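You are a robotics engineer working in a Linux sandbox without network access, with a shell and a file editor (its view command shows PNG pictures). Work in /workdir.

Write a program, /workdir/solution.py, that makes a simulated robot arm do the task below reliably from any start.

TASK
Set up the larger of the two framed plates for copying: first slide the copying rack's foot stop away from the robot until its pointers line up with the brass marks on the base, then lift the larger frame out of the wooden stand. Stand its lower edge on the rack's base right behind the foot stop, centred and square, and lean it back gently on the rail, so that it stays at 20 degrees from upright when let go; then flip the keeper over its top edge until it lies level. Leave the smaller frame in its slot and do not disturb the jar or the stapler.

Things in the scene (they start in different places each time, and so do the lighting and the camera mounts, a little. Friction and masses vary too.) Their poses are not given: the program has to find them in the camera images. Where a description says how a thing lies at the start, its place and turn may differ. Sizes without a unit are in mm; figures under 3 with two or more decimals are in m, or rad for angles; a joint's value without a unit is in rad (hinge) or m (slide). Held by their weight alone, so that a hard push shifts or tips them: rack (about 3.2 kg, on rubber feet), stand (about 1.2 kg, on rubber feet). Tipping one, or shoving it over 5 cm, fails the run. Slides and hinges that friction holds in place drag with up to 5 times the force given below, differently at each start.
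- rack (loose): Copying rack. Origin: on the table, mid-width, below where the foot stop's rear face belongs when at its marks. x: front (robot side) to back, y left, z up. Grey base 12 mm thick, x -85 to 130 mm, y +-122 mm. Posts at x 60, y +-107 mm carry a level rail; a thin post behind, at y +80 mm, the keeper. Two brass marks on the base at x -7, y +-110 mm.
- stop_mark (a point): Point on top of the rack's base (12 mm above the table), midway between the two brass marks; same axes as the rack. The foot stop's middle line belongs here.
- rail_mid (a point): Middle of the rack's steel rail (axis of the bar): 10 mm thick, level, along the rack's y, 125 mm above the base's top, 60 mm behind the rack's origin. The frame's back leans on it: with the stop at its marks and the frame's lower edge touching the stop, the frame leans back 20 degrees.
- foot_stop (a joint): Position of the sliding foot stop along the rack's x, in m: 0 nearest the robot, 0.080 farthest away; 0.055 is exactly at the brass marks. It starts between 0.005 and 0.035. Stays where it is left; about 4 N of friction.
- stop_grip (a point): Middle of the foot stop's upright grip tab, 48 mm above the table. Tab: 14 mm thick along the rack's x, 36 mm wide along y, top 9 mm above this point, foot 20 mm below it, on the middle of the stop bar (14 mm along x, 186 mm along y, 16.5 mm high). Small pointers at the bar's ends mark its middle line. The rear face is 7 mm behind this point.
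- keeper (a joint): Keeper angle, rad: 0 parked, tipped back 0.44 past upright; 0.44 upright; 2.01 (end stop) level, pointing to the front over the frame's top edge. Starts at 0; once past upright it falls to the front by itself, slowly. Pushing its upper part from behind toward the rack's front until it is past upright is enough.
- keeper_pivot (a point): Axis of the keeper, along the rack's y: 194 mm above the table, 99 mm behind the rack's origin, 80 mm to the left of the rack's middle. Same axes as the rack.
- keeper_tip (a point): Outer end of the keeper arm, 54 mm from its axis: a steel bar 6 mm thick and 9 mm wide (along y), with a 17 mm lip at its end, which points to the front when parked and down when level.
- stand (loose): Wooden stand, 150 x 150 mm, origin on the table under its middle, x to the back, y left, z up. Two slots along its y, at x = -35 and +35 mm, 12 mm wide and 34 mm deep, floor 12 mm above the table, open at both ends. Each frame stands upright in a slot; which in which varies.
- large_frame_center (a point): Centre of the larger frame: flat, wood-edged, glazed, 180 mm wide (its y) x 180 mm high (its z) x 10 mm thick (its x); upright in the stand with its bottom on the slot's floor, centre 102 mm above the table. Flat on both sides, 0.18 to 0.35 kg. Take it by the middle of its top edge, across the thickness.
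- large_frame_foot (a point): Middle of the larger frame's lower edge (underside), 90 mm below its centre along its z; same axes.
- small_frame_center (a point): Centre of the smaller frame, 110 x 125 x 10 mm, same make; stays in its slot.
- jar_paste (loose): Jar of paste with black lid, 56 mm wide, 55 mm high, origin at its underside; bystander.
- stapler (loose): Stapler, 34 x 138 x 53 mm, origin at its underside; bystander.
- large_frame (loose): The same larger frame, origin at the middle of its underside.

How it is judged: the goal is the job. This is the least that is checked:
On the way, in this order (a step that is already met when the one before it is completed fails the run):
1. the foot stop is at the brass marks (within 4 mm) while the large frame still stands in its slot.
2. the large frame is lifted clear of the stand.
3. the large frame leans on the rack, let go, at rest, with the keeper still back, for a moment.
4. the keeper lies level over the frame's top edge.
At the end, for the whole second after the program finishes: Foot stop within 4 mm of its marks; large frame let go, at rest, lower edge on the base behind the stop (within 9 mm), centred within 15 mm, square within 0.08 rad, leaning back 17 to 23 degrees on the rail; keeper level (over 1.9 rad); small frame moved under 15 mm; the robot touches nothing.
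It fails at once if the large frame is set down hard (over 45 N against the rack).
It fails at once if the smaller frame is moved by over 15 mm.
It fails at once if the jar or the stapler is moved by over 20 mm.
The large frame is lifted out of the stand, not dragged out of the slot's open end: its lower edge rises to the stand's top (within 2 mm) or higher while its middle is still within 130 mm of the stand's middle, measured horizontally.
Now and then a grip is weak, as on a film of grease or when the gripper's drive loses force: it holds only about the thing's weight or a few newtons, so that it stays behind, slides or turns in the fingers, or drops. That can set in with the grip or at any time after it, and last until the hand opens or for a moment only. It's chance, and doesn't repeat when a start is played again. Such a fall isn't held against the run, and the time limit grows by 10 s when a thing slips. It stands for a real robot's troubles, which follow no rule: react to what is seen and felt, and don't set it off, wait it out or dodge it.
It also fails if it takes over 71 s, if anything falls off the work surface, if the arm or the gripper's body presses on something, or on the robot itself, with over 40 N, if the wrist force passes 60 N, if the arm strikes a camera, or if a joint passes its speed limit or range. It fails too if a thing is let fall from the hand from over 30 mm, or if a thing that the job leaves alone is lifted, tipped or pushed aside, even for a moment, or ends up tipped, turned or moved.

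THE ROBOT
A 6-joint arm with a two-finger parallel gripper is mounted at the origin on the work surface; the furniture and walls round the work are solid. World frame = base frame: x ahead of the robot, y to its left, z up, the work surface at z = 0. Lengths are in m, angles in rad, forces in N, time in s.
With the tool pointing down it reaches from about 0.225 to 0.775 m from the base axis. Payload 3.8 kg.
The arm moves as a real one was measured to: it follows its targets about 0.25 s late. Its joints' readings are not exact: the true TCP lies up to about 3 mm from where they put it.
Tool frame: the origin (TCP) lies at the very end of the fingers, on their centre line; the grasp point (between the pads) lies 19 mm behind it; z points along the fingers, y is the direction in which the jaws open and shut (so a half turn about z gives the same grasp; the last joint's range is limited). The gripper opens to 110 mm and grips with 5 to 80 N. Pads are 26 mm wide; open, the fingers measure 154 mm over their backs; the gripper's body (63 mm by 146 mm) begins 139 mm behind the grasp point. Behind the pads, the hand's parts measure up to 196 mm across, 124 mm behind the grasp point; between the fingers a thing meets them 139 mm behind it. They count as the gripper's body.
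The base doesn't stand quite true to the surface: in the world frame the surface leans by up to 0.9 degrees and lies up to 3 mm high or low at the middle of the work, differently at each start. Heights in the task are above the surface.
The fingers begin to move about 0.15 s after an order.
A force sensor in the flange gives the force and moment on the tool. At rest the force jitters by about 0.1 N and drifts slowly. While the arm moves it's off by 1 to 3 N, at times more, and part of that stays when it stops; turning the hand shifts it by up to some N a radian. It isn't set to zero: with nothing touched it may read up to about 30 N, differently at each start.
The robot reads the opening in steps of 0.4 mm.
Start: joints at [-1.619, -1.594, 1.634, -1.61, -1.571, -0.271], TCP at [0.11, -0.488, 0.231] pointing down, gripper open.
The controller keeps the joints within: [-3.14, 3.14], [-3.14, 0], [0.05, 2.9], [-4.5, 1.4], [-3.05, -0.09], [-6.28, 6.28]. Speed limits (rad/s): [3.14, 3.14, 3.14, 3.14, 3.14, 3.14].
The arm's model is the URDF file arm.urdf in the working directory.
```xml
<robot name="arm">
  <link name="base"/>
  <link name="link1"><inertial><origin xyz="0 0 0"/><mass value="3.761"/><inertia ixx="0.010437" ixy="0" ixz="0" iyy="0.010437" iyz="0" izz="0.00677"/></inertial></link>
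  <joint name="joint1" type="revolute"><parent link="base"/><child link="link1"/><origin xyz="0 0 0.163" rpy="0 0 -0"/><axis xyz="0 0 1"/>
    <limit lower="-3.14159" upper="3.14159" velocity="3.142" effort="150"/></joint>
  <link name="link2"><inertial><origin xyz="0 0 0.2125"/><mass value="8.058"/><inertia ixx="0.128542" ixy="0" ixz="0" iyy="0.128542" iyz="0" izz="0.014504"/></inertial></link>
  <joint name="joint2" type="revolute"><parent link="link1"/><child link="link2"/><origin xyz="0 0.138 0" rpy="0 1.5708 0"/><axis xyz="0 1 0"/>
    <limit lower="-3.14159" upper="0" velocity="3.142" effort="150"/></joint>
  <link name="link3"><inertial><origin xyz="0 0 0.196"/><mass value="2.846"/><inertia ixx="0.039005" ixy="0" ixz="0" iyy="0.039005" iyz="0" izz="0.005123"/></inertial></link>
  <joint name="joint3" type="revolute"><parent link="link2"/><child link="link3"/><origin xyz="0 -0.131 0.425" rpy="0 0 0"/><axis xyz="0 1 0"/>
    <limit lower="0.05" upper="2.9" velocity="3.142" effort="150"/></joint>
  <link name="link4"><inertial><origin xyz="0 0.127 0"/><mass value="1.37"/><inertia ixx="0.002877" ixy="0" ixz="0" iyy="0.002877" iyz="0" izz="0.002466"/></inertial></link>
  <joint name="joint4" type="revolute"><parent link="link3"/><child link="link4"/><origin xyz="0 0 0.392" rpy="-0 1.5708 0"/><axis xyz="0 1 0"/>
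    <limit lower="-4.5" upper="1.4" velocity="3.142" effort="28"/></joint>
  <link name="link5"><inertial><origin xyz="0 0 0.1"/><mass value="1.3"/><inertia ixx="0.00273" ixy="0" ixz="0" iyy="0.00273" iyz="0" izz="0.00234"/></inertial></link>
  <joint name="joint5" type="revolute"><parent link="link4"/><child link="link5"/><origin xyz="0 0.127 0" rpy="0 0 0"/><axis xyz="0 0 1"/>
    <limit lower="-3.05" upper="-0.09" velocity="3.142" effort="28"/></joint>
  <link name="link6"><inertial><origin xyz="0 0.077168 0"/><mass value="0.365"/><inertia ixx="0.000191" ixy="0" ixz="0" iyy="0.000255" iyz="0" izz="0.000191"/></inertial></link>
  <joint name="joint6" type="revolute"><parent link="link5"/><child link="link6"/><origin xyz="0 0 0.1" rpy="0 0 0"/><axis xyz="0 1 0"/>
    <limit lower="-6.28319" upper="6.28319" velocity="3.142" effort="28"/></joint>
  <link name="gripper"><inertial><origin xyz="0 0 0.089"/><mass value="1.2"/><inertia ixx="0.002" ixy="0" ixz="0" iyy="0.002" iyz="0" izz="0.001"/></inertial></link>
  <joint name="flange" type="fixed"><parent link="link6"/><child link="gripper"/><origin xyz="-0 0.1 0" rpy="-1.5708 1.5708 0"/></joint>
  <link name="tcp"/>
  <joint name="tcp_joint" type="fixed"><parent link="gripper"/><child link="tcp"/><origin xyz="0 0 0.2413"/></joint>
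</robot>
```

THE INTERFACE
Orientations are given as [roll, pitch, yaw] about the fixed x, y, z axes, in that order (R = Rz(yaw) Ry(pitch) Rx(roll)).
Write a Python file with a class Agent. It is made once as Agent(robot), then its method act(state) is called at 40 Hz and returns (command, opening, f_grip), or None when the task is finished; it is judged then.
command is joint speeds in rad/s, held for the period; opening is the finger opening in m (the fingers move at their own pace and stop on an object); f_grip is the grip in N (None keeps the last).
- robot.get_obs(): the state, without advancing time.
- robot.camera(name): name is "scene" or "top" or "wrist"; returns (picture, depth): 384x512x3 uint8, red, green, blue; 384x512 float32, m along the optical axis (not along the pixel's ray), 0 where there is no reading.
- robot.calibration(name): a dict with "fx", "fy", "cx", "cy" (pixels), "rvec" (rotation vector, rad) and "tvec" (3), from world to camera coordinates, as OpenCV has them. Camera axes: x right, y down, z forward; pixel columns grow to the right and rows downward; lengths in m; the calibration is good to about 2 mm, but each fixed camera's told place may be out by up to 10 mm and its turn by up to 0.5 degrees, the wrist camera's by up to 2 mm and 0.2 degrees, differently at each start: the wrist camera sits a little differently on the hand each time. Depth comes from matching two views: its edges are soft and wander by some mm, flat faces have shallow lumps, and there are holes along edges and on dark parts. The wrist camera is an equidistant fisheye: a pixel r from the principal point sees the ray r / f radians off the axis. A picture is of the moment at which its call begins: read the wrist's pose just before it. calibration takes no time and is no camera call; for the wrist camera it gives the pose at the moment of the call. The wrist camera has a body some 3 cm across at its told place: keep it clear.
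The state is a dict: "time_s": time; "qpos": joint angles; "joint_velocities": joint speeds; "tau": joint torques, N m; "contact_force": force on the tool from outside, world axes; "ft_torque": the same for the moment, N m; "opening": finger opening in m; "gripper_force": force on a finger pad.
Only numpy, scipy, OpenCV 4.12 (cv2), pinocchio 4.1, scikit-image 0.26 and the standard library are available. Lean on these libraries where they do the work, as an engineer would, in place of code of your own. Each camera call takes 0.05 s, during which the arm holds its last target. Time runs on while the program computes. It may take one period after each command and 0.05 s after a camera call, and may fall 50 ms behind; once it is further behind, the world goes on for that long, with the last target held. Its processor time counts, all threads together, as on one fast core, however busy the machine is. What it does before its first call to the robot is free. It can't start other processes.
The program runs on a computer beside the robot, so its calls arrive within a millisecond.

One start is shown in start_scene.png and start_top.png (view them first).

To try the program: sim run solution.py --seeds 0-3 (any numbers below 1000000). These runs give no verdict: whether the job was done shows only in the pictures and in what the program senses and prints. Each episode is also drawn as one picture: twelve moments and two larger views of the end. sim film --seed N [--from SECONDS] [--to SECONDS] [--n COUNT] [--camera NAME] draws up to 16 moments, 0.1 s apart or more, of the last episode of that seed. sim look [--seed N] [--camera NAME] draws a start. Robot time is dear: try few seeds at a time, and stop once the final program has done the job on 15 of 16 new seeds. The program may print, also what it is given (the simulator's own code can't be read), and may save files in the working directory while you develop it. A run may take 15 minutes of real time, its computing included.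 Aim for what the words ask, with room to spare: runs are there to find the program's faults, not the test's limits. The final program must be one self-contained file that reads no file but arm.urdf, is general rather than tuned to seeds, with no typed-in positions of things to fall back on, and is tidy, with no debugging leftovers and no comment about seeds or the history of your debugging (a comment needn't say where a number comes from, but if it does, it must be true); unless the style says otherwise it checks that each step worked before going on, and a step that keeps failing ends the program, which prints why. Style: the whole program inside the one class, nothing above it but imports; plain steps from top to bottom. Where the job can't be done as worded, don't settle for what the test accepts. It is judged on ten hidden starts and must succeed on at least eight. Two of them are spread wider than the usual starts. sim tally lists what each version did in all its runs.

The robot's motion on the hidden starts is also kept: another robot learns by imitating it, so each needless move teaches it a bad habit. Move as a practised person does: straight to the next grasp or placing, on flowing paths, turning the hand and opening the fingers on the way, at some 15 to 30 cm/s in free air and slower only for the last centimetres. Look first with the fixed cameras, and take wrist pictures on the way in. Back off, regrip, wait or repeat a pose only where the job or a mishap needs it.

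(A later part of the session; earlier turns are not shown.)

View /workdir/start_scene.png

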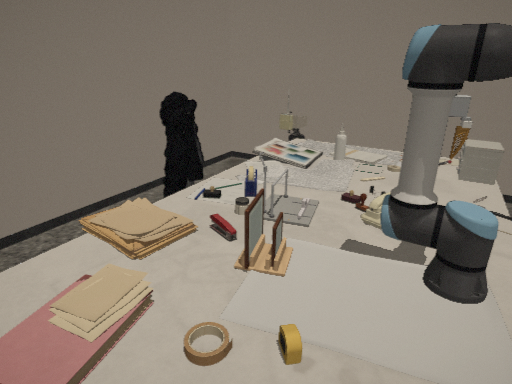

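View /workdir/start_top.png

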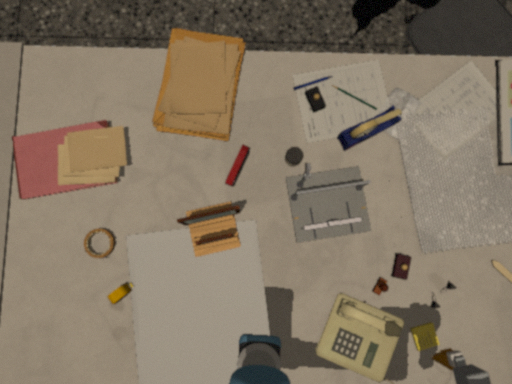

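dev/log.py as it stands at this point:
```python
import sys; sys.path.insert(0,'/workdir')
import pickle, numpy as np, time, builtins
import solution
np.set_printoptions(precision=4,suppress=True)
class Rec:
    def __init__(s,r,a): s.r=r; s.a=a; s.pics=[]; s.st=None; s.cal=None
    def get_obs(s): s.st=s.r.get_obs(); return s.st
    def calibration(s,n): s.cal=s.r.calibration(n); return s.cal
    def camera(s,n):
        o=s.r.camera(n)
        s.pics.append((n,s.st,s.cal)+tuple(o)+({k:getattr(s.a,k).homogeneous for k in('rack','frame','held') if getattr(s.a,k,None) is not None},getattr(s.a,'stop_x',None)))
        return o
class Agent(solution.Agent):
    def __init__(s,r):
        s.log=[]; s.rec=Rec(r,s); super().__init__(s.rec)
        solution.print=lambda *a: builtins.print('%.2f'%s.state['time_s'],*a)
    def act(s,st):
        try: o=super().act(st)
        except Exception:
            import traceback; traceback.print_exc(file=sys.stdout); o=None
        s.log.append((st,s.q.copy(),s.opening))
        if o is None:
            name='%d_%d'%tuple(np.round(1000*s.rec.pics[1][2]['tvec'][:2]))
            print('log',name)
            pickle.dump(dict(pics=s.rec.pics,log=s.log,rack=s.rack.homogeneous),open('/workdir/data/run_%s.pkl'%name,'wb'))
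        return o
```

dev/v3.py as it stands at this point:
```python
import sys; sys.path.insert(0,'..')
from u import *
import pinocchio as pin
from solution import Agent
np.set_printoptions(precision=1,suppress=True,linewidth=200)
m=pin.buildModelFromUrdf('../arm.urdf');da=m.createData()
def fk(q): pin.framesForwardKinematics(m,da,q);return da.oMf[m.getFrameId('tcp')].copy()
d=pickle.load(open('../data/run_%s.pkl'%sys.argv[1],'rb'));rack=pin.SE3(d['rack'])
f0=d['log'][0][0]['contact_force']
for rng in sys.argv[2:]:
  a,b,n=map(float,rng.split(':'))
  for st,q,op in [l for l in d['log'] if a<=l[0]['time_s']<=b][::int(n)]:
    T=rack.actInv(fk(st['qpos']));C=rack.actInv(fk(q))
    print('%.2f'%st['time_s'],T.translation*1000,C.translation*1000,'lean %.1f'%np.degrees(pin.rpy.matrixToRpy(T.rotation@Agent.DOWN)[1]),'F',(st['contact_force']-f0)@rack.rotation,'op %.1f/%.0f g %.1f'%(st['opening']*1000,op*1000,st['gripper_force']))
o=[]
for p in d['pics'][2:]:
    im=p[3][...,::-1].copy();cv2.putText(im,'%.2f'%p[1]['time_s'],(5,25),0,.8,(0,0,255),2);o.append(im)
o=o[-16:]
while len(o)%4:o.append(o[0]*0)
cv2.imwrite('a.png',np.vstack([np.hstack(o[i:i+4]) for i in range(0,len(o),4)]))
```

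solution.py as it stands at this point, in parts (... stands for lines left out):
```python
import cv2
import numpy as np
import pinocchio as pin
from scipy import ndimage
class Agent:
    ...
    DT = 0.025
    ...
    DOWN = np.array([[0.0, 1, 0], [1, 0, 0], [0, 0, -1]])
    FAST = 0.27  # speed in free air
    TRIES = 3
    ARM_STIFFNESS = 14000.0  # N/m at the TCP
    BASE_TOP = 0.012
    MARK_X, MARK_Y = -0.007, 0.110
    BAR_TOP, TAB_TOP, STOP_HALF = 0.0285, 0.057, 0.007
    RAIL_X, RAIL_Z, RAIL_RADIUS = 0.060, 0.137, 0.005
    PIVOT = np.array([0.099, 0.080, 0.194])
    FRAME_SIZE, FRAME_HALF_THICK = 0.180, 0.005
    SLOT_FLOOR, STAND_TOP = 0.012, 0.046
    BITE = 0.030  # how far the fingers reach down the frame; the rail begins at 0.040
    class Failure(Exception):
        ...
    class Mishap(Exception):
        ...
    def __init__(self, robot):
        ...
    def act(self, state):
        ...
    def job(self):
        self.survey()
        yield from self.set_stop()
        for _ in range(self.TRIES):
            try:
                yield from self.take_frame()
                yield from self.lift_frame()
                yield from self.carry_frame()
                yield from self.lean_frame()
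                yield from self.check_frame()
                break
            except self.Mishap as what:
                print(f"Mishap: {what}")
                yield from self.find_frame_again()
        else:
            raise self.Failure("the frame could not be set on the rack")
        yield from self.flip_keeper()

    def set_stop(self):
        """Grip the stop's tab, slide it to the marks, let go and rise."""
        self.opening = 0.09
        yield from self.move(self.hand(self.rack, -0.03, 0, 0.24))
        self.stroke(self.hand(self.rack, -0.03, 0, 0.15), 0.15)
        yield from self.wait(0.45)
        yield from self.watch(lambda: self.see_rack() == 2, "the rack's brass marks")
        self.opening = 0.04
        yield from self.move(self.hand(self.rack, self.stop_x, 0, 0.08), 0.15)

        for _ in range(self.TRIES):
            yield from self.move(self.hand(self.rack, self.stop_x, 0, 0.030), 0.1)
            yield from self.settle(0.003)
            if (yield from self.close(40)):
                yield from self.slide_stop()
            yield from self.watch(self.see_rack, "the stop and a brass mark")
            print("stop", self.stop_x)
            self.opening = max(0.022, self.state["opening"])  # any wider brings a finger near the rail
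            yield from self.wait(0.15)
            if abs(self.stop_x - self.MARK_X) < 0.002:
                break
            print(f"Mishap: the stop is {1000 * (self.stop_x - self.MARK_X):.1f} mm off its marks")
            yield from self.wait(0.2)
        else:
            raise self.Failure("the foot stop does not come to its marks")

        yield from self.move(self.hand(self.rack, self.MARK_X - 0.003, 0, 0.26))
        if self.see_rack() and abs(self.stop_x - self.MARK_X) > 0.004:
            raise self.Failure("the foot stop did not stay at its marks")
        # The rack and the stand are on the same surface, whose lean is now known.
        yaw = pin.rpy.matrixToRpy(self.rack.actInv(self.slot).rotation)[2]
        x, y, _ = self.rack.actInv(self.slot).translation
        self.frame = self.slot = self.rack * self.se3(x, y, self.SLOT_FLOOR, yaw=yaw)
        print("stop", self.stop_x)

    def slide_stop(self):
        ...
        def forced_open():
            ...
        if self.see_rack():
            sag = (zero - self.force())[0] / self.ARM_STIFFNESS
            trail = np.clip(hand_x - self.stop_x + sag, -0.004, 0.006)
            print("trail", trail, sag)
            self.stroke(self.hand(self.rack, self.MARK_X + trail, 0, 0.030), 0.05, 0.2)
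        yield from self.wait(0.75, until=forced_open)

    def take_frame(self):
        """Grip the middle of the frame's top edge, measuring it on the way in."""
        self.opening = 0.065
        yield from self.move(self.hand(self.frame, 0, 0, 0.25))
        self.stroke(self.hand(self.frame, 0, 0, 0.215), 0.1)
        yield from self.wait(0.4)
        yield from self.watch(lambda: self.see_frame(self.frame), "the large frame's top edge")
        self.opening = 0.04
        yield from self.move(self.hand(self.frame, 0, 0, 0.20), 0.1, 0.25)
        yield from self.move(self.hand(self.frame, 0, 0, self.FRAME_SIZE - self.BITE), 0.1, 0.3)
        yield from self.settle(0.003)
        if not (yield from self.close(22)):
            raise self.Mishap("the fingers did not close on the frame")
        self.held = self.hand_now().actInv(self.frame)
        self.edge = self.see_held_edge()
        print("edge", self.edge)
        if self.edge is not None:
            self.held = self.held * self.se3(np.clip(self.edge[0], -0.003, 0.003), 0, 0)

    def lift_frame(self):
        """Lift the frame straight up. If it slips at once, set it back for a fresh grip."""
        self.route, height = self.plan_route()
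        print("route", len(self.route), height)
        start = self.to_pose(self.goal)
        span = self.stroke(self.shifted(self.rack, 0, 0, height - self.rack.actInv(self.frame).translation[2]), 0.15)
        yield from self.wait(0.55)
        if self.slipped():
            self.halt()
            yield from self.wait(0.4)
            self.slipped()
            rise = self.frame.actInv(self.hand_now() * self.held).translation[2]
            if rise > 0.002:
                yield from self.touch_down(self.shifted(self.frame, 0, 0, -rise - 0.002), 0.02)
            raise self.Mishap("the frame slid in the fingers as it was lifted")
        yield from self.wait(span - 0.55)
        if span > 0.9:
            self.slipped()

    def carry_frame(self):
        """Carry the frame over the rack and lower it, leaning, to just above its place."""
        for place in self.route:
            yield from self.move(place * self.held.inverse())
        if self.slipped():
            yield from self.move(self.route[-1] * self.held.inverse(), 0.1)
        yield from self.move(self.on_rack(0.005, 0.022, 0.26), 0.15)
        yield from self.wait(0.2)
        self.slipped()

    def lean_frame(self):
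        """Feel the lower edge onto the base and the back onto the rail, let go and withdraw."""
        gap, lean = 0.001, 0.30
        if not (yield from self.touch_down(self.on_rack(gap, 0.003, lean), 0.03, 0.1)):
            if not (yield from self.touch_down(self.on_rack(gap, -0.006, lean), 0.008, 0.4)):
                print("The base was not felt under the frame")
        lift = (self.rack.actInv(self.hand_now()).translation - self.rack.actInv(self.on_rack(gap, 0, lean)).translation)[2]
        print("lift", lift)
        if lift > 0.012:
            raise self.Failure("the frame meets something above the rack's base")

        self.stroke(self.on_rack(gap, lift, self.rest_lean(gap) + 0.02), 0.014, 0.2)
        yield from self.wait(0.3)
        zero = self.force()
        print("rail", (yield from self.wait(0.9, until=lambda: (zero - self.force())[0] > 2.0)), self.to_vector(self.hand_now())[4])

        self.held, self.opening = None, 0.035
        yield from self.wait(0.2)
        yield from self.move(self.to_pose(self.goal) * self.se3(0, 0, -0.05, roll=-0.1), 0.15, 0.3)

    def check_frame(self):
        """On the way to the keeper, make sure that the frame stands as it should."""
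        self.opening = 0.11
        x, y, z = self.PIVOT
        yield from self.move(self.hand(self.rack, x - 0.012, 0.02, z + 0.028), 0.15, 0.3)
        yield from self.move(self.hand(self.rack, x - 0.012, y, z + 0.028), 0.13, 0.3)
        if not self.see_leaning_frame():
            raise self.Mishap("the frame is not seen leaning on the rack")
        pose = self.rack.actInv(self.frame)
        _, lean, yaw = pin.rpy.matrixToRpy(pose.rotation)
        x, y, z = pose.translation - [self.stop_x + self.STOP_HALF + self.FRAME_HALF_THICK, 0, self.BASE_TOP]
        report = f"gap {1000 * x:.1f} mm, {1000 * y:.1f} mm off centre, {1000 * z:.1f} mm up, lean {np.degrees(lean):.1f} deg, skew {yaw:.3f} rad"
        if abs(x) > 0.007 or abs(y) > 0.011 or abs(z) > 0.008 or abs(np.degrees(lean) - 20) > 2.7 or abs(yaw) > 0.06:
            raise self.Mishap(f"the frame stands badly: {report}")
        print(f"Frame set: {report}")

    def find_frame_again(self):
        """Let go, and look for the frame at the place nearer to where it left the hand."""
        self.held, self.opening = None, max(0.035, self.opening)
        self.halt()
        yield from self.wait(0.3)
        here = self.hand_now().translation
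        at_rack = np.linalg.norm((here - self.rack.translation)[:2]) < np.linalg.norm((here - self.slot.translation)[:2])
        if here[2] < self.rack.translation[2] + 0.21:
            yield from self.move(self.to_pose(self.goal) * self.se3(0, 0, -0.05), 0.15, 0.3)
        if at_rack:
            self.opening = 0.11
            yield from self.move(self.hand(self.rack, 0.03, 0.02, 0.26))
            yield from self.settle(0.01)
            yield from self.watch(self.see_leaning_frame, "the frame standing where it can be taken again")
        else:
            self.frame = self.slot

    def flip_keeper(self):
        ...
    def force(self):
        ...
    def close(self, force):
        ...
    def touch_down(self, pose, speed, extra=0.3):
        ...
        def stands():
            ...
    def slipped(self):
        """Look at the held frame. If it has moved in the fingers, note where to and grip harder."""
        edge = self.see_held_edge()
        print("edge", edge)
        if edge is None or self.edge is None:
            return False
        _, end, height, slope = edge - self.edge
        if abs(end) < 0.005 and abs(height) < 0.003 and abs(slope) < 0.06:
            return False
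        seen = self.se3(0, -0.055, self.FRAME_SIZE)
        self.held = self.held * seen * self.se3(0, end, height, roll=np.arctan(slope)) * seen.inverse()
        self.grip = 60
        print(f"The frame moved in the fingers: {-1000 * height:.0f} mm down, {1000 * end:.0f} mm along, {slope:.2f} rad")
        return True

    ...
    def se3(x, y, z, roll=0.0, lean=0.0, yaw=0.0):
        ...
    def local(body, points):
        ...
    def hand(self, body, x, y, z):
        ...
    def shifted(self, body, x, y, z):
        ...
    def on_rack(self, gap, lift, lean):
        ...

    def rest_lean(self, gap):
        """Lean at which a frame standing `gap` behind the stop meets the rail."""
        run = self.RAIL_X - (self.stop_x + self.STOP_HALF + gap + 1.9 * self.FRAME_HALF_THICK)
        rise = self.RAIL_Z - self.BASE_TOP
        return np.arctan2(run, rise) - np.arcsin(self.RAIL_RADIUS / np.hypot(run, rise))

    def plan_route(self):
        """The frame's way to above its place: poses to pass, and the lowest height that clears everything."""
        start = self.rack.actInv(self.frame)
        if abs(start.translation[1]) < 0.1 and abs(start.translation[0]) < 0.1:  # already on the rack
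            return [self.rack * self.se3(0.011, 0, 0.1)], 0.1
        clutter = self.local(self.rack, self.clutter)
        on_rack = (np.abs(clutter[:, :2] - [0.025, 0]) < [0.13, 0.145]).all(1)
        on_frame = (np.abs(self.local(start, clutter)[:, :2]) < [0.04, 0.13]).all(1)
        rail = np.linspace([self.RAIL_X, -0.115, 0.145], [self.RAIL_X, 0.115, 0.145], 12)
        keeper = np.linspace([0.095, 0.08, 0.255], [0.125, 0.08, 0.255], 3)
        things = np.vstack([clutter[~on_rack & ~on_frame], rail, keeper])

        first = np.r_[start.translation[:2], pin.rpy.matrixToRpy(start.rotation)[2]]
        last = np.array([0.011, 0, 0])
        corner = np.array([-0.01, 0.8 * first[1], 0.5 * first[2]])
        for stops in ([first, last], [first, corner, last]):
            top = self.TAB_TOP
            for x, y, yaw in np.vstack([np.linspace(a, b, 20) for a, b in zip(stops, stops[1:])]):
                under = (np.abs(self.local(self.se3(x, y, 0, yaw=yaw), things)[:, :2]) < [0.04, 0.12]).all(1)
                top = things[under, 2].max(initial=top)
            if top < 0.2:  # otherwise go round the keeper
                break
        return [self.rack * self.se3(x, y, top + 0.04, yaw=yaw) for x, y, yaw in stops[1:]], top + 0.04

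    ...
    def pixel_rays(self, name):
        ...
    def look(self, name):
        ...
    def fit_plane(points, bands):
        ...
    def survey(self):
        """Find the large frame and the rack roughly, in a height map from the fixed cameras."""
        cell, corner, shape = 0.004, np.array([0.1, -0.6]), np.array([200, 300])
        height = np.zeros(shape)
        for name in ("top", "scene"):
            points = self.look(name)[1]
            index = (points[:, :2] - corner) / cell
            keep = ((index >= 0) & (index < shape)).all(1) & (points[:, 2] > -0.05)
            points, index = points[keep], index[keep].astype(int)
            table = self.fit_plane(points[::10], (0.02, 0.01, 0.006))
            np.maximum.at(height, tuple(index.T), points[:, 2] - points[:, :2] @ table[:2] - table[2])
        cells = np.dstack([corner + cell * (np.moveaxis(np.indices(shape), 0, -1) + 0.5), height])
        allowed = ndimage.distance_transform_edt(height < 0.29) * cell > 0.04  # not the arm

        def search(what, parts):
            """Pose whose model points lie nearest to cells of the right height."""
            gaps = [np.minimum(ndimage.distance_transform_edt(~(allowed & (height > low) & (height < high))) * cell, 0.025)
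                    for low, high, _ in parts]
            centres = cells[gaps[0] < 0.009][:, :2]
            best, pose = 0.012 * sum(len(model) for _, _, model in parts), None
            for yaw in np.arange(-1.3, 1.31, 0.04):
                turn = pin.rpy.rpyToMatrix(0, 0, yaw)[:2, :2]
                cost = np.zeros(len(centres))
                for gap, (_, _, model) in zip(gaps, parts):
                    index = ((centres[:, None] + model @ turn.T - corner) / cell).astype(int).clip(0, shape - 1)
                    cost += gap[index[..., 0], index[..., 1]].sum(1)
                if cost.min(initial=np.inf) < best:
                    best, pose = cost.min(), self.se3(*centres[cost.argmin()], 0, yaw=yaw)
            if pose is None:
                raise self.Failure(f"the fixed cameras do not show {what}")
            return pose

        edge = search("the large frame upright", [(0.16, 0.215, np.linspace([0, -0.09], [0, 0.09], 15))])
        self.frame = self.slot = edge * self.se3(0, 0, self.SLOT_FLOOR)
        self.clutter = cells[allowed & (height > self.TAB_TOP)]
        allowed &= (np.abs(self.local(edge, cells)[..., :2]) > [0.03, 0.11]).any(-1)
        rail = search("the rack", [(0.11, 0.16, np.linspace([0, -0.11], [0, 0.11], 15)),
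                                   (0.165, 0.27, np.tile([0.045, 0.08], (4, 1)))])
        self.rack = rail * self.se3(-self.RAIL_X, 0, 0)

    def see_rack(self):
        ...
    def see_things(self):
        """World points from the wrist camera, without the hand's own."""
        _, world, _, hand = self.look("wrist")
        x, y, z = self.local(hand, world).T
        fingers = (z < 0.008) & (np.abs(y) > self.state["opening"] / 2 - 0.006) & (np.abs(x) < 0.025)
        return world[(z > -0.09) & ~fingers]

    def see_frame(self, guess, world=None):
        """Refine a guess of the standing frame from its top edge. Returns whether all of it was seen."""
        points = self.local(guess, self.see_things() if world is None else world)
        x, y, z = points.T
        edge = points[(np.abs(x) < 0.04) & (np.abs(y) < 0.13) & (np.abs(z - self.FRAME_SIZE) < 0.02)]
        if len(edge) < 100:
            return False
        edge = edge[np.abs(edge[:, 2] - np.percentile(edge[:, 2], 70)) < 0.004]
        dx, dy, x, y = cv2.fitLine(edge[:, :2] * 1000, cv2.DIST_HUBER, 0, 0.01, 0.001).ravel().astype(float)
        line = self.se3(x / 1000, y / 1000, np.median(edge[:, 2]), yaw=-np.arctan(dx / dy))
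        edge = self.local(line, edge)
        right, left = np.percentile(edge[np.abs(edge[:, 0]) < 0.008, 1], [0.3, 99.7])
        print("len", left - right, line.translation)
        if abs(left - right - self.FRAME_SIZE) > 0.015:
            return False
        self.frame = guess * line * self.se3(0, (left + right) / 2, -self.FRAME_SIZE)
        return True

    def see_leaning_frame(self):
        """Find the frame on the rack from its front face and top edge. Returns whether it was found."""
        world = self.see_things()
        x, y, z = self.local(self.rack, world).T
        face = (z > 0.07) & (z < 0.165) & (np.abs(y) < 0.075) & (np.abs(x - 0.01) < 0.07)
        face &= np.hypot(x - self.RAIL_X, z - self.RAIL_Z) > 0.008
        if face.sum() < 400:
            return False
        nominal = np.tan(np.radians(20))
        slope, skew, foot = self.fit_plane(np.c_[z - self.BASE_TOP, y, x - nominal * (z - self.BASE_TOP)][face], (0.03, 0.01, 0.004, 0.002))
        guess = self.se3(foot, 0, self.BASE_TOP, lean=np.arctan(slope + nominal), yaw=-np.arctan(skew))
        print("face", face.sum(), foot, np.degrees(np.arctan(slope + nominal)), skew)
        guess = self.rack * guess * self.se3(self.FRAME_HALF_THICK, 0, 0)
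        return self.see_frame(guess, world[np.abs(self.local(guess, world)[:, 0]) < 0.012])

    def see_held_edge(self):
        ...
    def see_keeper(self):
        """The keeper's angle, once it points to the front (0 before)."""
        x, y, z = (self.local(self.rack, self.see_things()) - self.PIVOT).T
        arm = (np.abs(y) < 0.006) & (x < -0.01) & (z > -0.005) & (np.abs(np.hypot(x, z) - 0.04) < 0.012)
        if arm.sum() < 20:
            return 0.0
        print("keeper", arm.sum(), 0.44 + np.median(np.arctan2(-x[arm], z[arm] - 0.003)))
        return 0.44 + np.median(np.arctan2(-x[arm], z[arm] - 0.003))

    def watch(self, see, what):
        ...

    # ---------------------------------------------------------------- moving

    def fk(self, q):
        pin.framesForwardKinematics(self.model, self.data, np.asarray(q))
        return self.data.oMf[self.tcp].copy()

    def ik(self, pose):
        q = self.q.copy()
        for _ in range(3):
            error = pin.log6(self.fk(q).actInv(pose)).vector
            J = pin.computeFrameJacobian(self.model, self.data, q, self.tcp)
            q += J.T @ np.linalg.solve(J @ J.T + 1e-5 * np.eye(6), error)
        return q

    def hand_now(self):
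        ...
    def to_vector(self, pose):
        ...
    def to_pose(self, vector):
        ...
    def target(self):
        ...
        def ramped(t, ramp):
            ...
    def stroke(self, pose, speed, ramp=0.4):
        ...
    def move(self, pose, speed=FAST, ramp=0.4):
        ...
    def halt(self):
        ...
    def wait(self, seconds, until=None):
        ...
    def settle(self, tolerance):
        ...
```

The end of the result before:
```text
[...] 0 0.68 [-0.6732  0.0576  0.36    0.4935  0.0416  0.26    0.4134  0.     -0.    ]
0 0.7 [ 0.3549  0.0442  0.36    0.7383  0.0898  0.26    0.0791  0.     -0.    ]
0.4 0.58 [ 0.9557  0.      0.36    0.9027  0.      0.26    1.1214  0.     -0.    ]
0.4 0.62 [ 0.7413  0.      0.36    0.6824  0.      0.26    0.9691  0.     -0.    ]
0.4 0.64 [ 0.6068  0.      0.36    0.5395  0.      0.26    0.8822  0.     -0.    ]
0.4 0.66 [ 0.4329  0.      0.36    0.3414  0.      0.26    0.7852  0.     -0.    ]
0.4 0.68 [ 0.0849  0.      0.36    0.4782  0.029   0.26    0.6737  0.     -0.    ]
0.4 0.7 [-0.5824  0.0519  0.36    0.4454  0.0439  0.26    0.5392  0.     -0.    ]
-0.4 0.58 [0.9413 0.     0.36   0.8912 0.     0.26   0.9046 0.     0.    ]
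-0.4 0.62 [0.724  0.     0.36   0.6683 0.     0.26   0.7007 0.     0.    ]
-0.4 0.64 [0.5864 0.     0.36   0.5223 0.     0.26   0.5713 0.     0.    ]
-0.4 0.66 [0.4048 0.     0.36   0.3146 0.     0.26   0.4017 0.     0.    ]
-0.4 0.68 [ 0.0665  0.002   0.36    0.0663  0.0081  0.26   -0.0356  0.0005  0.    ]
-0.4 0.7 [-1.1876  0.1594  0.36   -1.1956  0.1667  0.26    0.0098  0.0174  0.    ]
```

```bash
cd /workdir; cat > dev/ed.py <<'E'
s=open('/workdir/solution.py').read()
def between(a,b,new):
    global s
    i=s.index(a); j=s.index(b,i) if b else len(s)
    s=s[:i]+new+s[j:]
def rep(a,b):
    global s
    assert s.count(a)==1,(s.count(a),a)
    s=s.replace(a,b)
def save(): open('/workdir/solution.py','w').write(s)
E
cat > dev/edit2.py <<'E'
from ed import *
between('        for _ in range(self.TRIES):\n            try:','                yield from self.check_frame()','''        yield from self.find_frame_in_stand()
        for _ in range(self.TRIES):
            try:
                if not self.stands_well():
                    yield from self.grip_frame()
                    yield from self.lift_frame()
                    yield from self.carry_frame()
                    yield from self.lean_frame()
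''')
between('    def take_frame','        yield from self.settle(0.003)\n        if not (yield from self.close(22))','''    def find_frame_in_stand(self):
        """Go over the large frame and measure it on the way down."""
        self.opening = 0.065
        yield from self.move(self.hand(self.slot, 0, 0, 0.25))
        self.stroke(self.hand(self.slot, 0, 0, 0.215), 0.1)
        yield from self.wait(0.4)
        yield from self.watch(lambda: self.see_frame(self.slot, self.see_things()), "the large frame upright in the stand")

    def grip_frame(self):
        """Grip the middle of the frame's top edge and note how it sits in the hand."""
        tip = self.FRAME_SIZE - self.BITE
        if self.is_on_rack():
            tip = max(tip, (self.frame.actInv(self.rack) * self.se3(self.RAIL_X, 0, self.RAIL_Z)).translation[2] + 0.009)
            if tip > self.FRAME_SIZE - 0.012:
                raise self.Failure("too little of the frame stands above the rail to grip it")
        self.opening = 0.04
        yield from self.move(self.hand(self.frame, 0, 0, 0.20), 0.1, 0.25)
        yield from self.move(self.hand(self.frame, 0, 0, tip), 0.1, 0.3)
''')
rep('''        start = self.to_pose(self.goal)
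''','')
between('        if not self.see_leaning_frame():\n            raise self.Mishap','    def find_frame_again','''        if not self.see_leaning_frame():
            raise self.Mishap("the frame is not seen leaning on the rack")
        print("Frame: gap {:.4f} m, off centre {:.4f} m, above base {:.4f} m, lean {:.1f} deg, skew {:.3f} rad".format(*self.stance()))
        if not self.stands_well():
            raise self.Mishap("the frame stands badly")

''')
rep('''        else:
            self.frame = self.slot
''','''        else:
            yield from self.find_frame_in_stand()
''')
rep('self.frame = self.slot = self.rack *','self.slot = self.rack *')
rep('self.frame = self.slot = edge','self.slot = edge')
rep('def see_frame(self, guess, world=None)','def see_frame(self, guess, world)')
rep('self.see_things() if world is None else world','world')
rep('''        start = self.rack.actInv(self.frame)
        if abs(start.translation[1]) < 0.1 and abs(start.translation[0]) < 0.1:  # already on the rack
            return [self.rack * self.se3(0.011, 0, 0.1)], 0.1
''','''        if self.is_on_rack():
            return [self.rack * self.se3(0.011, 0, 0.1)], 0.1
        start = self.rack.actInv(self.frame)
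''')
rep('''    def plan_route(self):''','''    def reachable_lean(self):
        """The most the held frame can be leaned before the arm is stretched out."""
        for lean in np.arange(0.40, 0.15, -0.01):
            pose = self.on_rack(0.003, 0.005, lean)
            q = self.ik(pose, 20)
            if q[2] > 0.25 and np.linalg.norm(self.fk(q).translation - pose.translation) < 0.001:
                return lean
        raise self.Failure("the rack is too far away to lean the frame on it")

    def is_on_rack(self):
        return np.abs(self.rack.actInv(self.frame).translation[:2]).max() < 0.1

    def stance(self):
        """The frame as last seen: gap to the stop, offset from the centre and the base, lean in degrees, skew."""
        pose = self.rack.actInv(self.frame)
        _, lean, skew = pin.rpy.matrixToRpy(pose.rotation)
        foot = pose.translation - [self.stop_x + self.STOP_HALF + self.FRAME_HALF_THICK, 0, self.BASE_TOP]
        return *foot, np.degrees(lean), skew

    def stands_well(self):
        return (np.abs(np.subtract(self.stance(), [0, 0, 0, 20, 0])) < [0.007, 0.011, 0.008, 2.5, 0.06]).all()

    def plan_route(self):''')
rep('''        yield from self.move(self.on_rack(0.005, 0.022, 0.26), 0.15)''','''        self.max_lean = self.reachable_lean()
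        yield from self.move(self.on_rack(0.005, 0.022, min(0.26, self.max_lean)), 0.15)''')
rep('gap, lean = 0.001, 0.30','gap, lean = 0.0005, min(0.31, self.max_lean)')
rep('self.rest_lean(gap) + 0.02)','min(self.rest_lean(gap) + 0.02, self.max_lean))')
rep('roll=-0.1)','roll=-0.16)')
rep('def ik(self, pose):','def ik(self, pose, rounds=3):')
rep('''        for _ in range(3):
            error''','''        for _ in range(rounds):
            error''')
rep('''1e-5 * np.eye(6), error)
''','''1e-4 * np.eye(6), error)
            q[2] = max(q[2], 0.1)  # keep the elbow bent
''')
save()
E
cd dev; python3 edit2.py; cd ..; sim run dev/log.py --seeds 1,2,4,5
```

```text
seed 1: ran (20.8 s)
  peaks (forces smoothed over 0.04 s; joint_speed as a share of its limit): {'wrist_N': 19.52, 'joint_speed': 0.25}
  printed:
    5.75 trail -0.0001104764962389129 0.0003316554870127982
    6.55 stop -0.007603413836383893
    7.60 stop -0.006661474510556684
    9.03 len 0.17381228875495724 [-0.0007 -0.0037  0.1811]
    10.57 edge [ 0.001  -0.0873  0.1804 -0.0021]
    10.57 route 1 0.1487222100964275
    11.18 edge [ 0.     -0.0873  0.1804 -0.0005]
    11.57 edge [ 0.0001 -0.0873  0.1804 -0.0007]
    12.62 edge [ 0.0002 -0.0873  0.1803 -0.0007]
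    13.70 edge [ 0.0002 -0.0873  0.1804 -0.0017]
    15.45 lift -0.001381480006236696
    16.12 rail True 0.35439527760715406
    17.32 face 2987 -8.985522147344547e-05 20.083881739050153 -0.0022489261074021367
    17.32 len 0.17555932593182438 [-0.002  -0.0044  0.1821]
    17.32 Frame: gap -0.0019 m, off centre -0.0003 m, above base 0.0010 m, lean 20.1 deg, skew -0.002 rad
    18.85 keeper 226 1.11139672718535
    19.15 keeper 245 1.5682928376729894
    19.45 keeper 237 2.03714374088308
    19.45 Keeper level: done
    log 568_238
seed 2: ran (20.1 s)
  peaks (forces smoothed over 0.04 s; joint_speed as a share of its limit): {'wrist_N': 17.2, 'joint_speed': 0.24}
  printed:
    5.17 trail 0.0025491272857876427 0.0011146381424812684
    5.97 stop -0.006263836994743043
    7.03 stop -0.005933505222992934
    8.82 len 0.17550702661086082 [-0.0021 -0.0033  0.1782]
    10.40 edge [-0.0008 -0.0873  0.1804  0.0031]
    10.40 route 1 0.097
    11.00 edge [-0.     -0.0868  0.1804  0.0019]
    12.45 edge [-0.     -0.0875  0.1804  0.0021]
    13.22 edge [-0.     -0.0873  0.1804  0.0023]
    14.85 lift -0.00044550555081029897
    15.43 rail True 0.33362315070479864
    16.60 face 2788 8.615082434612641e-05 19.73412506696889 -0.0041687343138993496
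    16.60 len 0.17537605072285203 [-0.0017 -0.0039  0.1827]
    16.60 Frame: gap -0.0019 m, off centre 0.0005 m, above base 0.0014 m, lean 19.7 deg, skew -0.001 rad
    18.15 keeper 269 1.3058415452871721
    18.45 keeper 253 1.7999557922669442
    18.75 keeper 250 2.0301943917457566
    18.75 Keeper level: done
    log 527_232
seed 4: ran (21.0 s)
  peaks (forces smoothed over 0.04 s; joint_speed as a share of its limit): {'wrist_N': 16.48, 'joint_speed': 0.25}
  printed:
    4.80 trail 0.001301226695098336 0.0006452392603213055
    5.60 stop -0.00822449078934702
    6.65 stop -0.0075310607663894155
    8.93 len 0.1755220926934016 [ 0.0068 -0.013   0.1782]
    10.50 edge [-0.0004 -0.0889  0.1808 -0.0007]
    10.50 route 1 0.12300217680685893
    11.10 edge [-0.     -0.0889  0.1808 -0.001 ]
    13.18 edge [ 0.0001 -0.0895  0.1808  0.0004]
    14.10 edge [ 0.0001 -0.0888  0.1807  0.0025]
    15.70 lift -0.00026248963841776773
    16.32 rail True 0.3444062976456643
    17.52 face 3066 -0.001273682713582867 20.351947801646553 -0.007622724422366531
    17.52 len 0.17655513685115504 [-0.0018 -0.0049  0.1828]
    17.52 Frame: gap -0.0017 m, off centre -0.0016 m, above base 0.0015 m, lean 20.4 deg, skew 0.001 rad
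    19.05 keeper 276 1.295804666581066
    19.35 keeper 269 1.8116295217775766
    19.65 keeper 255 2.0290260876078454
    19.65 Keeper level: done
    log 548_255
seed 5: ran (22.5 s, 0.05 s of it while the program computed)
  peaks (forces smoothed over 0.04 s; joint_speed as a share of its limit): {'wrist_N': 17.74, 'joint_speed': 0.26}
  printed:
    6.10 trail 0.0026637199377218443 0.0010471536415297459
    6.90 stop -0.007394506543262973
    7.95 stop -0.006584239969116525
    9.95 len 0.17492447949526768 [ 0.0024 -0.0018  0.1809]
    11.50 edge [-0.0008 -0.0883  0.1807 -0.    ]
    11.50 route 1 0.185
    12.10 edge [-0.     -0.0884  0.1807 -0.0005]
    12.75 edge [ 0.0002 -0.0884  0.1807 -0.0012]
    14.35 edge [ 0.0001 -0.088   0.1808 -0.0011]
    15.68 edge [ 0.     -0.0884  0.1807 -0.0015]
    17.27 lift -0.0001772835358046787
    17.85 rail True 0.33589713299705615
    19.02 face 2822 -0.0008813777814935551 20.0863187511372 -0.002897243770171129
    19.02 len 0.17633296627726974 [-0.0021 -0.0056  0.1831]
    19.02 Frame: gap -0.0025 m, off centre -0.0012 m, above base 0.0019 m, lean 20.1 deg, skew -0.002 rad
    20.55 keeper 267 1.2578701891936424
    20.85 keeper 245 1.7414575154285774
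    21.15 keeper 233 2.0257713632584253
    21.15 Keeper level: done
    log 570_256
seed 1 drawn, picture: /workdir/pics/film_14_1.png
seed 2 drawn, picture: /workdir/pics/film_14_2.png
seed 4 drawn, picture: /workdir/pics/film_14_4.png
seed 5 drawn, picture: /workdir/pics/film_14_5.png
4 run
```

```bash
cd /workdir/dev; python3 v3.py 527_232 3.6:6.5:4 12.9:16:3; cat > edit3.py <<'E'
from ed import *
rep('''        return self.see_frame(guess, world[np.abs(self.local(guess, world)[:, 0]) < 0.012])
''','''        if not self.see_frame(guess, world[np.abs(self.local(guess, world)[:, 0]) < 0.012]):
            return False
        self.frame = guess * self.se3(0, *guess.actInv(self.frame).translation[1:])
        return True
''')
rep('''        print("len", left - right, line.translation)
''','')
rep('''        print("face", face.sum(), foot, np.degrees(np.arctan(slope + nominal)), skew)
''','')
rep('''        print("keeper", arm.sum(), 0.44 + np.median(np.arctan2(-x[arm], z[arm] - 0.003)))
''','')
rep('''        print("edge", edge)
''','')
rep('''        print("edge", self.edge)
''','')
rep('print("route", len(self.route), height)','print("route", len(self.route), height, self.rack.translation, self.frame.translation)')
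save()
E
python3 edit3.py; cd ..; sim run dev/log.py --seeds 6-13 | grep -v drawn
```

```text
3.60 [-33.9   0.2  84.4] [-36.3   0.3  54.9] lean 0.1 F [-0.5 -0.8  0.8] op 40.1/40 g 0.0
3.70 [-35.    0.2  72.9] [-36.3   0.3  45. ] lean 0.1 F [-0.2 -1.3  0.8] op 40.1/40 g 0.0
3.80 [-35.5   0.2  62.1] [-36.3   0.2  36.6] lean 0.1 F [-0.1  0.1  1.5] op 40.1/40 g 0.0
3.90 [-35.9   0.2  52.1] [-36.3   0.2  31.6] lean 0.1 F [-0.5 -0.4  0.8] op 40.1/40 g 0.0
4.00 [-36.1   0.2  43.5] [-36.3   0.2  30. ] lean 0.1 F [0.3 0.3 0.1] op 40.1/40 g 0.0
4.10 [-36.2   0.2  37.1] [-36.3   0.2  29.9] lean 0.1 F [ 0.1 -1.1 -0. ] op 40.1/40 g 0.0
4.20 [-36.3   0.2  33.4] [-36.3   0.2  29.9] lean 0.1 F [-0.7 -0.7  0.5] op 40.1/40 g 0.0
4.30 [-36.3   0.2  31.6] [-36.3   0.2  29.9] lean 0.1 F [ 0.3 -0.8  0.3] op 40.1/0 g 0.0
4.40 [-36.3   0.2  30.7] [-36.3   0.2  29.9] lean 0.1 F [ 0.1 -0.4  0.3] op 36.9/0 g 0.0
4.50 [-35.9   0.2  30.4] [-36.3   0.2  29.9] lean 0.0 F [ 2.6  0.2 -0.7] op 11.9/0 g 40.0
4.60 [-35.9   0.2  30.4] [-36.2   0.2  29.9] lean 0.0 F [2.1 0.1 2.6] op 11.9/0 g 40.0
4.70 [-35.9   0.2  30.3] [-34.4   0.2  29.9] lean 0.0 F [1.2 0.2 3.7] op 11.9/0 g 40.0
4.80 [-35.8   0.2  30.3] [-30.1   0.2  29.9] lean 0.0 F [-3.4  0.6  6.8] op 11.9/0 g 40.1
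4.90 [-35.2   0.2  30.1] [-25.1   0.2  29.9] lean 0.2 F [-12.9   1.1  12.7] op 11.9/0 g 40.2
5.00 [-32.3   0.2  30.1] [-20.1   0.2  29.9] lean 0.2 F [-13.3   0.9  10.8] op 11.9/0 g 40.2
5.10 [-28.3   0.2  30.1] [-15.1   0.2  29.9] lean 0.2 F [-12.4   0.3  10.9] op 11.9/0 g 40.2
5.25 [-21.4   0.1  30.1] [-10.1   0.2  29.9] lean 0.2 F [-12.8   0.9  11.6] op 11.9/0 g 40.2
5.35 [-17.3   0.1  30.1] [-5.7  0.1 29.9] lean 0.2 F [-13.3   0.6  11.5] op 11.9/0 g 40.2
5.45 [-13.3   0.1  30.1] [-3.8  0.1 29.9] lean 0.2 F [-12.9   0.   11.3] op 11.9/0 g 40.2
5.55 [-9.6  0.  30.1] [-3.7  0.1 29.9] lean 0.2 F [-13.1   0.1  11.4] op 11.9/0 g 40.2
5.65 [-7.1  0.  30.1] [-3.7  0.1 29.9] lean 0.1 F [-12.7   0.6  11.1] op 11.9/0 g 40.2
5.75 [-5.7  0.  30.1] [-3.7  0.1 29.9] lean 0.1 F [-12.4  -0.2  11.7] op 11.9/0 g 40.2
5.85 [-5.1 -0.  30.1] [-3.7  0.1 29.9] lean 0.1 F [-12.8  -0.4  11.7] op 11.9/0 g 40.2
5.95 [-4.8 -0.  30.1] [-3.7  0.1 29.9] lean 0.1 F [-13.1   0.3  11.6] op 11.9/0 g 40.2
6.10 [-4.6 -0.  30.1] [-3.7  0.1 29.9] lean 0.1 F [-12.7   0.4  11.7] op 11.9/22 g 40.2
6.20 [-4.4  0.  30.1] [-3.7  0.1 30.1] lean 0.1 F [-3.  -0.4  0.1] op 15.1/22 g 0.3
6.30 [-3.7  0.1 30. ] [-3.8  0.1 34.5] lean 0.0 F [-0.1 -0.8 -0.3] op 21.0/22 g 0.0
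6.40 [-3.8  0.1 30.6] [-4.2  0.1 48. ] lean 0.0 F [-0.9 -1.1 -0.6] op 21.8/22 g 0.0
6.50 [-4.   0.1 34.6] [-4.8  0.2 70.6] lean 0.1 F [-0.4 -1.3 -1.6] op 21.8/22 g 0.0
12.90 [ 14.4  21.3 241.6] [ 28.7   0.  218. ] lean 1.3 F [-1.7 -0.8 -2. ] op 8.7/0 g 22.0
12.97 [ 17.8  12.7 236.5] [ 34.3   0.  208.3] lean 2.5 F [-0.8 -1.6 -1.9] op 8.7/0 g 22.0
13.05 [ 22.1   7.3 229.7] [ 39.8   0.  198.7] lean 4.0 F [-0.5 -0.3 -1.4] op 8.7/0 g 22.0
13.12 [ 27.    4.  221.7] [ 44.5   0.  190.4] lean 5.8 F [-0.4 -0.3 -1.1] op 8.7/0 g 22.0
13.20 [ 32.2   2.1 213. ] [ 47.9   0.  184.5] lean 7.7 F [ 0.3 -1.1 -2.8] op 8.7/0 g 22.0
13.32 [ 40.1   0.6 199.2] [ 49.8   0.  181.2] lean 10.8 F [ 0.8  0.1 -3.6] op 8.7/0 g 22.0
13.40 [ 43.5   0.3 192.8] [ 50.5   0.  179.2] lean 12.1 F [ 0.5 -0.9 -2.9] op 8.7/0 g 22.0
13.47 [ 46.1   0.1 188. ] [ 50.7   0.  177.3] lean 13.2 F [ 0.7 -0.6 -3.1] op 8.7/0 g 22.0
13.55 [ 47.9   0.1 184.3] [ 51.    0.  175.1] lean 13.9 F [-0.3 -0.5 -3.2] op 8.7/0 g 22.0
13.62 [ 49.1   0.  181.3] [ 51.3   0.  172.8] lean 14.5 F [ 0.2 -1.2 -2.2] op 8.7/0 g 22.0
13.70 [ 49.9   0.  178.7] [ 51.6   0.  170.6] lean 15.0 F [-0.1 -1.3 -2.8] op 8.7/0 g 22.0
13.78 [ 50.5   0.  176.3] [ 51.9   0.  168.4] lean 15.3 F [ 0.3 -0.3 -2.3] op 8.7/0 g 22.0
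13.85 [ 50.9   0.  174. ] [ 52.1   0.  166.2] lean 15.7 F [-0.  -1.4 -2.7] op 8.7/0 g 22.0
13.93 [ 51.3   0.  171.7] [ 52.4   0.  163.9] lean 16.0 F [ 0.2 -0.1 -2.3] op 8.7/0 g 22.0
14.00 [ 51.6   0.  169.4] [ 52.7   0.  161.7] lean 16.3 F [-0.5 -1.2 -2.7] op 8.7/0 g 22.0
14.07 [ 51.9   0.  167.2] [ 52.9   0.  160.1] lean 16.7 F [ 0.3 -0.7 -2.2] op 8.7/0 g 22.0
14.15 [ 52.2   0.  165. ] [ 53.    0.  159.3] lean 17.0 F [ 0.4 -0.5 -2.3] op 8.7/0 g 22.0
14.22 [ 52.5   0.  163. ] [ 53.    0.  158.9] lean 17.2 F [-0.3 -0.8 -2.7] op 8.7/0 g 22.0
14.30 [ 52.7   0.  161.4] [ 53.    0.  158.4] lean 17.4 F [ 0.3 -0.1 -2.6] op 8.7/0 g 22.0
14.38 [ 52.8   0.  160.3] [ 53.    0.  157.8] lean 17.6 F [ 0.2 -1.  -2.6] op 8.7/0 g 22.0
14.45 [ 52.9   0.  159.4] [ 53.    0.  157.2] lean 17.7 F [ 0.  -0.5 -2.5] op 8.7/0 g 22.0
14.53 [ 52.9   0.  158.6] [ 53.    0.  156.6] lean 17.7 F [-0.5 -0.4 -2.9] op 8.7/0 g 22.0
14.60 [ 52.9   0.  158. ] [ 53.   0. 156.] lean 17.7 F [-0.1 -0.3 -2.3] op 8.7/0 g 22.0
14.68 [ 52.9   0.  157.3] [ 53.    0.  155.4] lean 17.7 F [-0.  -0.2 -2.7] op 8.7/0 g 22.0
14.75 [ 52.9   0.  156.7] [ 53.    0.  154.8] lean 17.8 F [ 0.5 -0.8 -2.4] op 8.7/0 g 22.0
14.82 [ 52.9   0.  156.1] [ 53.    0.  154.2] lean 17.8 F [-0.3 -1.  -1.8] op 8.7/0 g 22.0
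14.90 [ 53.1  -0.  155.8] [ 53.1   0.  155.9] lean 17.7 F [ 1.2 -0.4  3.6] op 8.7/0 g 22.0
14.97 [ 53.3  -0.  155.7] [ 53.7   0.  155.7] lean 17.7 F [ 1.6 -0.9  4.8] op 8.7/0 g 22.0
15.05 [ 53.3  -0.  155.7] [ 54.6   0.  155.4] lean 17.7 F [ 1.1 -0.3  2.6] op 8.7/0 g 22.0
15.12 [ 53.5  -0.  155.7] [ 55.6   0.  155.1] lean 17.8 F [ 0.4 -0.4  1.4] op 8.7/0 g 22.0
15.20 [ 53.9  -0.  155.6] [ 56.6   0.  154.8] lean 18.1 F [ 0.3 -0.1  0.3] op 8.7/0 g 22.0
15.28 [ 54.6  -0.  155.5] [ 57.6   0.  154.4] lean 18.4 F [-0.1 -0.7 -0.1] op 8.7/0 g 22.0
15.35 [ 55.4  -0.  155.2] [ 58.6   0.  154.1] lean 18.7 F [-0.4 -0.3 -0.2] op 8.7/0 g 22.0
15.43 [ 56.1  -0.  154.9] [ 58.5   0.  154.1] lean 19.1 F [-2.9 -0.3 -0.8] op 8.7/35 g 22.0
15.50 [ 56.5   0.  154.6] [ 56.1  -0.  154.9] lean 19.5 F [-9.3  0.2  4. ] op 8.7/35 g 22.0
15.57 [ 56.5  -0.  154.6] [ 56.1  -0.  154.9] lean 19.7 F [-9.9  0.2  4.8] op 8.7/35 g 22.0
15.65 [ 57.1  -0.1 154.5] [ 56.2  -0.  155.1] lean 19.5 F [-0.  -0.3 -0.2] op 24.6/35 g 0.0
15.72 [ 56.8  -0.  154.7] [ 57.   -0.  157.3] lean 19.3 F [-0.4 -0.8 -0. ] op 33.0/35 g 0.0
15.80 [ 56.6  -0.  155. ] [ 59.   -0.  163.3] lean 19.2 F [-0.3 -0.2 -0.2] op 34.5/35 g 0.0
15.88 [ 56.8   0.  155.9] [ 62.3  -0.  172.7] lean 18.9 F [-0.7 -0.4 -0.8] op 34.9/35 g 0.0
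15.95 [ 57.7   0.  158.6] [ 66.    0.  183.3] lean 18.4 F [ 1.  -0.7 -1.1] op 34.9/110 g 0.0
seed 6: ran (22.02 s, 0.07 s of it while the program computed)
  peaks (forces smoothed over 0.04 s; joint_speed as a share of its limit): {'wrist_N': 17.69, 'joint_speed': 0.23}
  printed:
    5.12 trail 0.002010941397603981 0.0007789072112817769
    5.92 stop -0.007514456870457185
    6.97 stop -0.006849761959451304
    10.67 route 1 0.185 [ 0.5285 -0.2443  0.0022] [0.6586 0.1867 0.0131]
    16.64 lift -0.0007884958429403843
    17.34 rail True 0.35431952211585305
    18.52 Frame: gap 0.0008 m, off centre -0.0003 m, above base 0.0002 m, lean 19.8 deg, skew 0.004 rad
    20.67 Keeper level: done
    log 568_253
seed 7: ran (22.44 s, 0.09 s of it while the program computed)
  peaks (forces smoothed over 0.04 s; joint_speed as a share of its limit): {'wrist_N': 22.69, 'joint_speed': 0.29}
  printed:
    5.74 trail 0.00156161155562943 0.0006589745274802581
    6.54 stop -0.006225652060724634
    7.59 stop -0.005304675003636814
    11.27 route 1 0.185 [0.4962 0.1522 0.0015] [ 0.5369 -0.2702  0.0079]
    17.17 lift -0.0009831921021019596
    17.74 rail True 0.32833516026261256
    18.94 Frame: gap -0.0000 m, off centre 0.0002 m, above base 0.0004 m, lean 19.5 deg, skew -0.001 rad
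    21.09 Keeper level: done
    log 536_250
seed 8: ran (20.62 s, 0.07 s of it while the program computed)
  peaks (forces smoothed over 0.04 s; joint_speed as a share of its limit): {'wrist_N': 12.52, 'joint_speed': 0.31}
  printed:
    4.77 trail 0.0007399346171985469 0.00037161331706631745
    5.57 stop -0.007797139152873731
    6.62 stop -0.007047435796782995
    9.82 route 1 0.18342318340997169 [ 0.4544 -0.2136 -0.0021] [0.4259 0.1043 0.0099]
    15.24 lift -0.0005813773433772096
    15.92 rail True 0.34860508834344495
    17.12 Frame: gap 0.0007 m, off centre -0.0016 m, above base 0.0009 m, lean 19.8 deg, skew 0.004 rad
    19.27 Keeper level: done
    log 548_279
seed 9: ran (21.72 s, 0.07 s of it while the program computed)
  peaks (forces smoothed over 0.04 s; joint_speed as a share of its limit): {'wrist_N': 10.54, 'joint_speed': 0.31}
  printed:
    6.02 trail 0.0021827737535853025 0.000285785826689403
    6.82 stop -0.006839115071689153
    7.87 stop -0.006247374673581906
    11.64 route 1 0.1079350597705935 [ 0.4416  0.2381 -0.0029] [ 0.4596 -0.2263  0.0113]
    16.47 lift 0.00017970405425235536
    17.07 rail True 0.3465573933208667
    18.24 Frame: gap -0.0003 m, off centre -0.0008 m, above base 0.0011 m, lean 20.0 deg, skew 0.001 rad
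    20.37 Keeper level: done
    log 524_251
seed 10: ran (20.42 s)
  peaks (forces smoothed over 0.04 s; joint_speed as a share of its limit): {'wrist_N': 16.29, 'joint_speed': 0.24}
  printed:
    4.78 trail -0.0003902951376337322 0.0004736483023589445
    5.58 stop -0.008445870826751986
    6.62 stop -0.008120093496681285
    10.07 route 1 0.1062657775745885 [ 0.5548 -0.2651 -0.0045] [0.4596 0.1245 0.0113]
    12.30 The frame moved in the fingers: 5 mm down, 1 mm along, 0.00 rad
    15.03 lift -0.001031664869441895
    15.75 rail True 0.354831822508606
    16.93 Frame: gap 0.0009 m, off centre -0.0005 m, above base 0.0005 m, lean 20.2 deg, skew 0.001 rad
    19.07 Keeper level: done
    log 538_260
seed 11: ran (21.6 s, 0.07 s of it while the program computed)
  peaks (forces smoothed over 0.04 s; joint_speed as a share of its limit): {'wrist_N': 14.58, 'joint_speed': 0.27}
  printed:
    4.92 trail 0.0026092867828897835 0.0008300449357686456
    5.72 stop -0.006498479685305397
    6.78 stop -0.0057146506041107535
    10.28 route 1 0.21767397025712656 [ 0.5283 -0.2608 -0.0051] [0.511  0.1411 0.005 ]
    16.40 lift -3.206550688444887e-06
    16.95 rail True 0.32596945610763317
    18.12 Frame: gap -0.0004 m, off centre -0.0013 m, above base 0.0011 m, lean 19.9 deg, skew -0.001 rad
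    20.25 Keeper level: done
    log 534_251
seed 12: ran (20.32 s)
  peaks (forces smoothed over 0.04 s; joint_speed as a share of its limit): {'wrist_N': 16.08, 'joint_speed': 0.28}
  printed:
    5.72 trail 0.0002159587472488421 0.0003155145787529484
    6.53 stop -0.007087118236042586
    7.58 stop -0.006899221606702598
    10.72 route 1 0.097 [ 0.5235  0.1537 -0.0004] [ 0.5159 -0.1493  0.0134]
    14.93 lift -0.0008188157069330959
    15.65 rail True 0.335443711512593
    16.85 Frame: gap 0.0001 m, off centre -0.0014 m, above base 0.0003 m, lean 20.1 deg, skew 0.000 rad
    18.98 Keeper level: done
    log 528_239
seed 13: ran (21.9 s)
  peaks (forces smoothed over 0.04 s; joint_speed as a share of its limit): {'wrist_N': 21.02, 'joint_speed': 0.29}
  printed:
    6.35 trail 0.003644566496228253 0.0010848038927291895
    7.15 stop -0.006133603479169064
    8.20 stop -0.0053722184319260876
    11.47 route 1 0.16792379795313087 [0.5222 0.206  0.0007] [ 0.5007 -0.1174  0.0116]
    16.68 lift -0.00015408164425717574
    17.25 rail True 0.34474997823132236
    18.43 Frame: gap -0.0006 m, off centre -0.0009 m, above base 0.0010 m, lean 19.7 deg, skew 0.000 rad
    20.55 Keeper level: done
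    log 522_252
8 run
```

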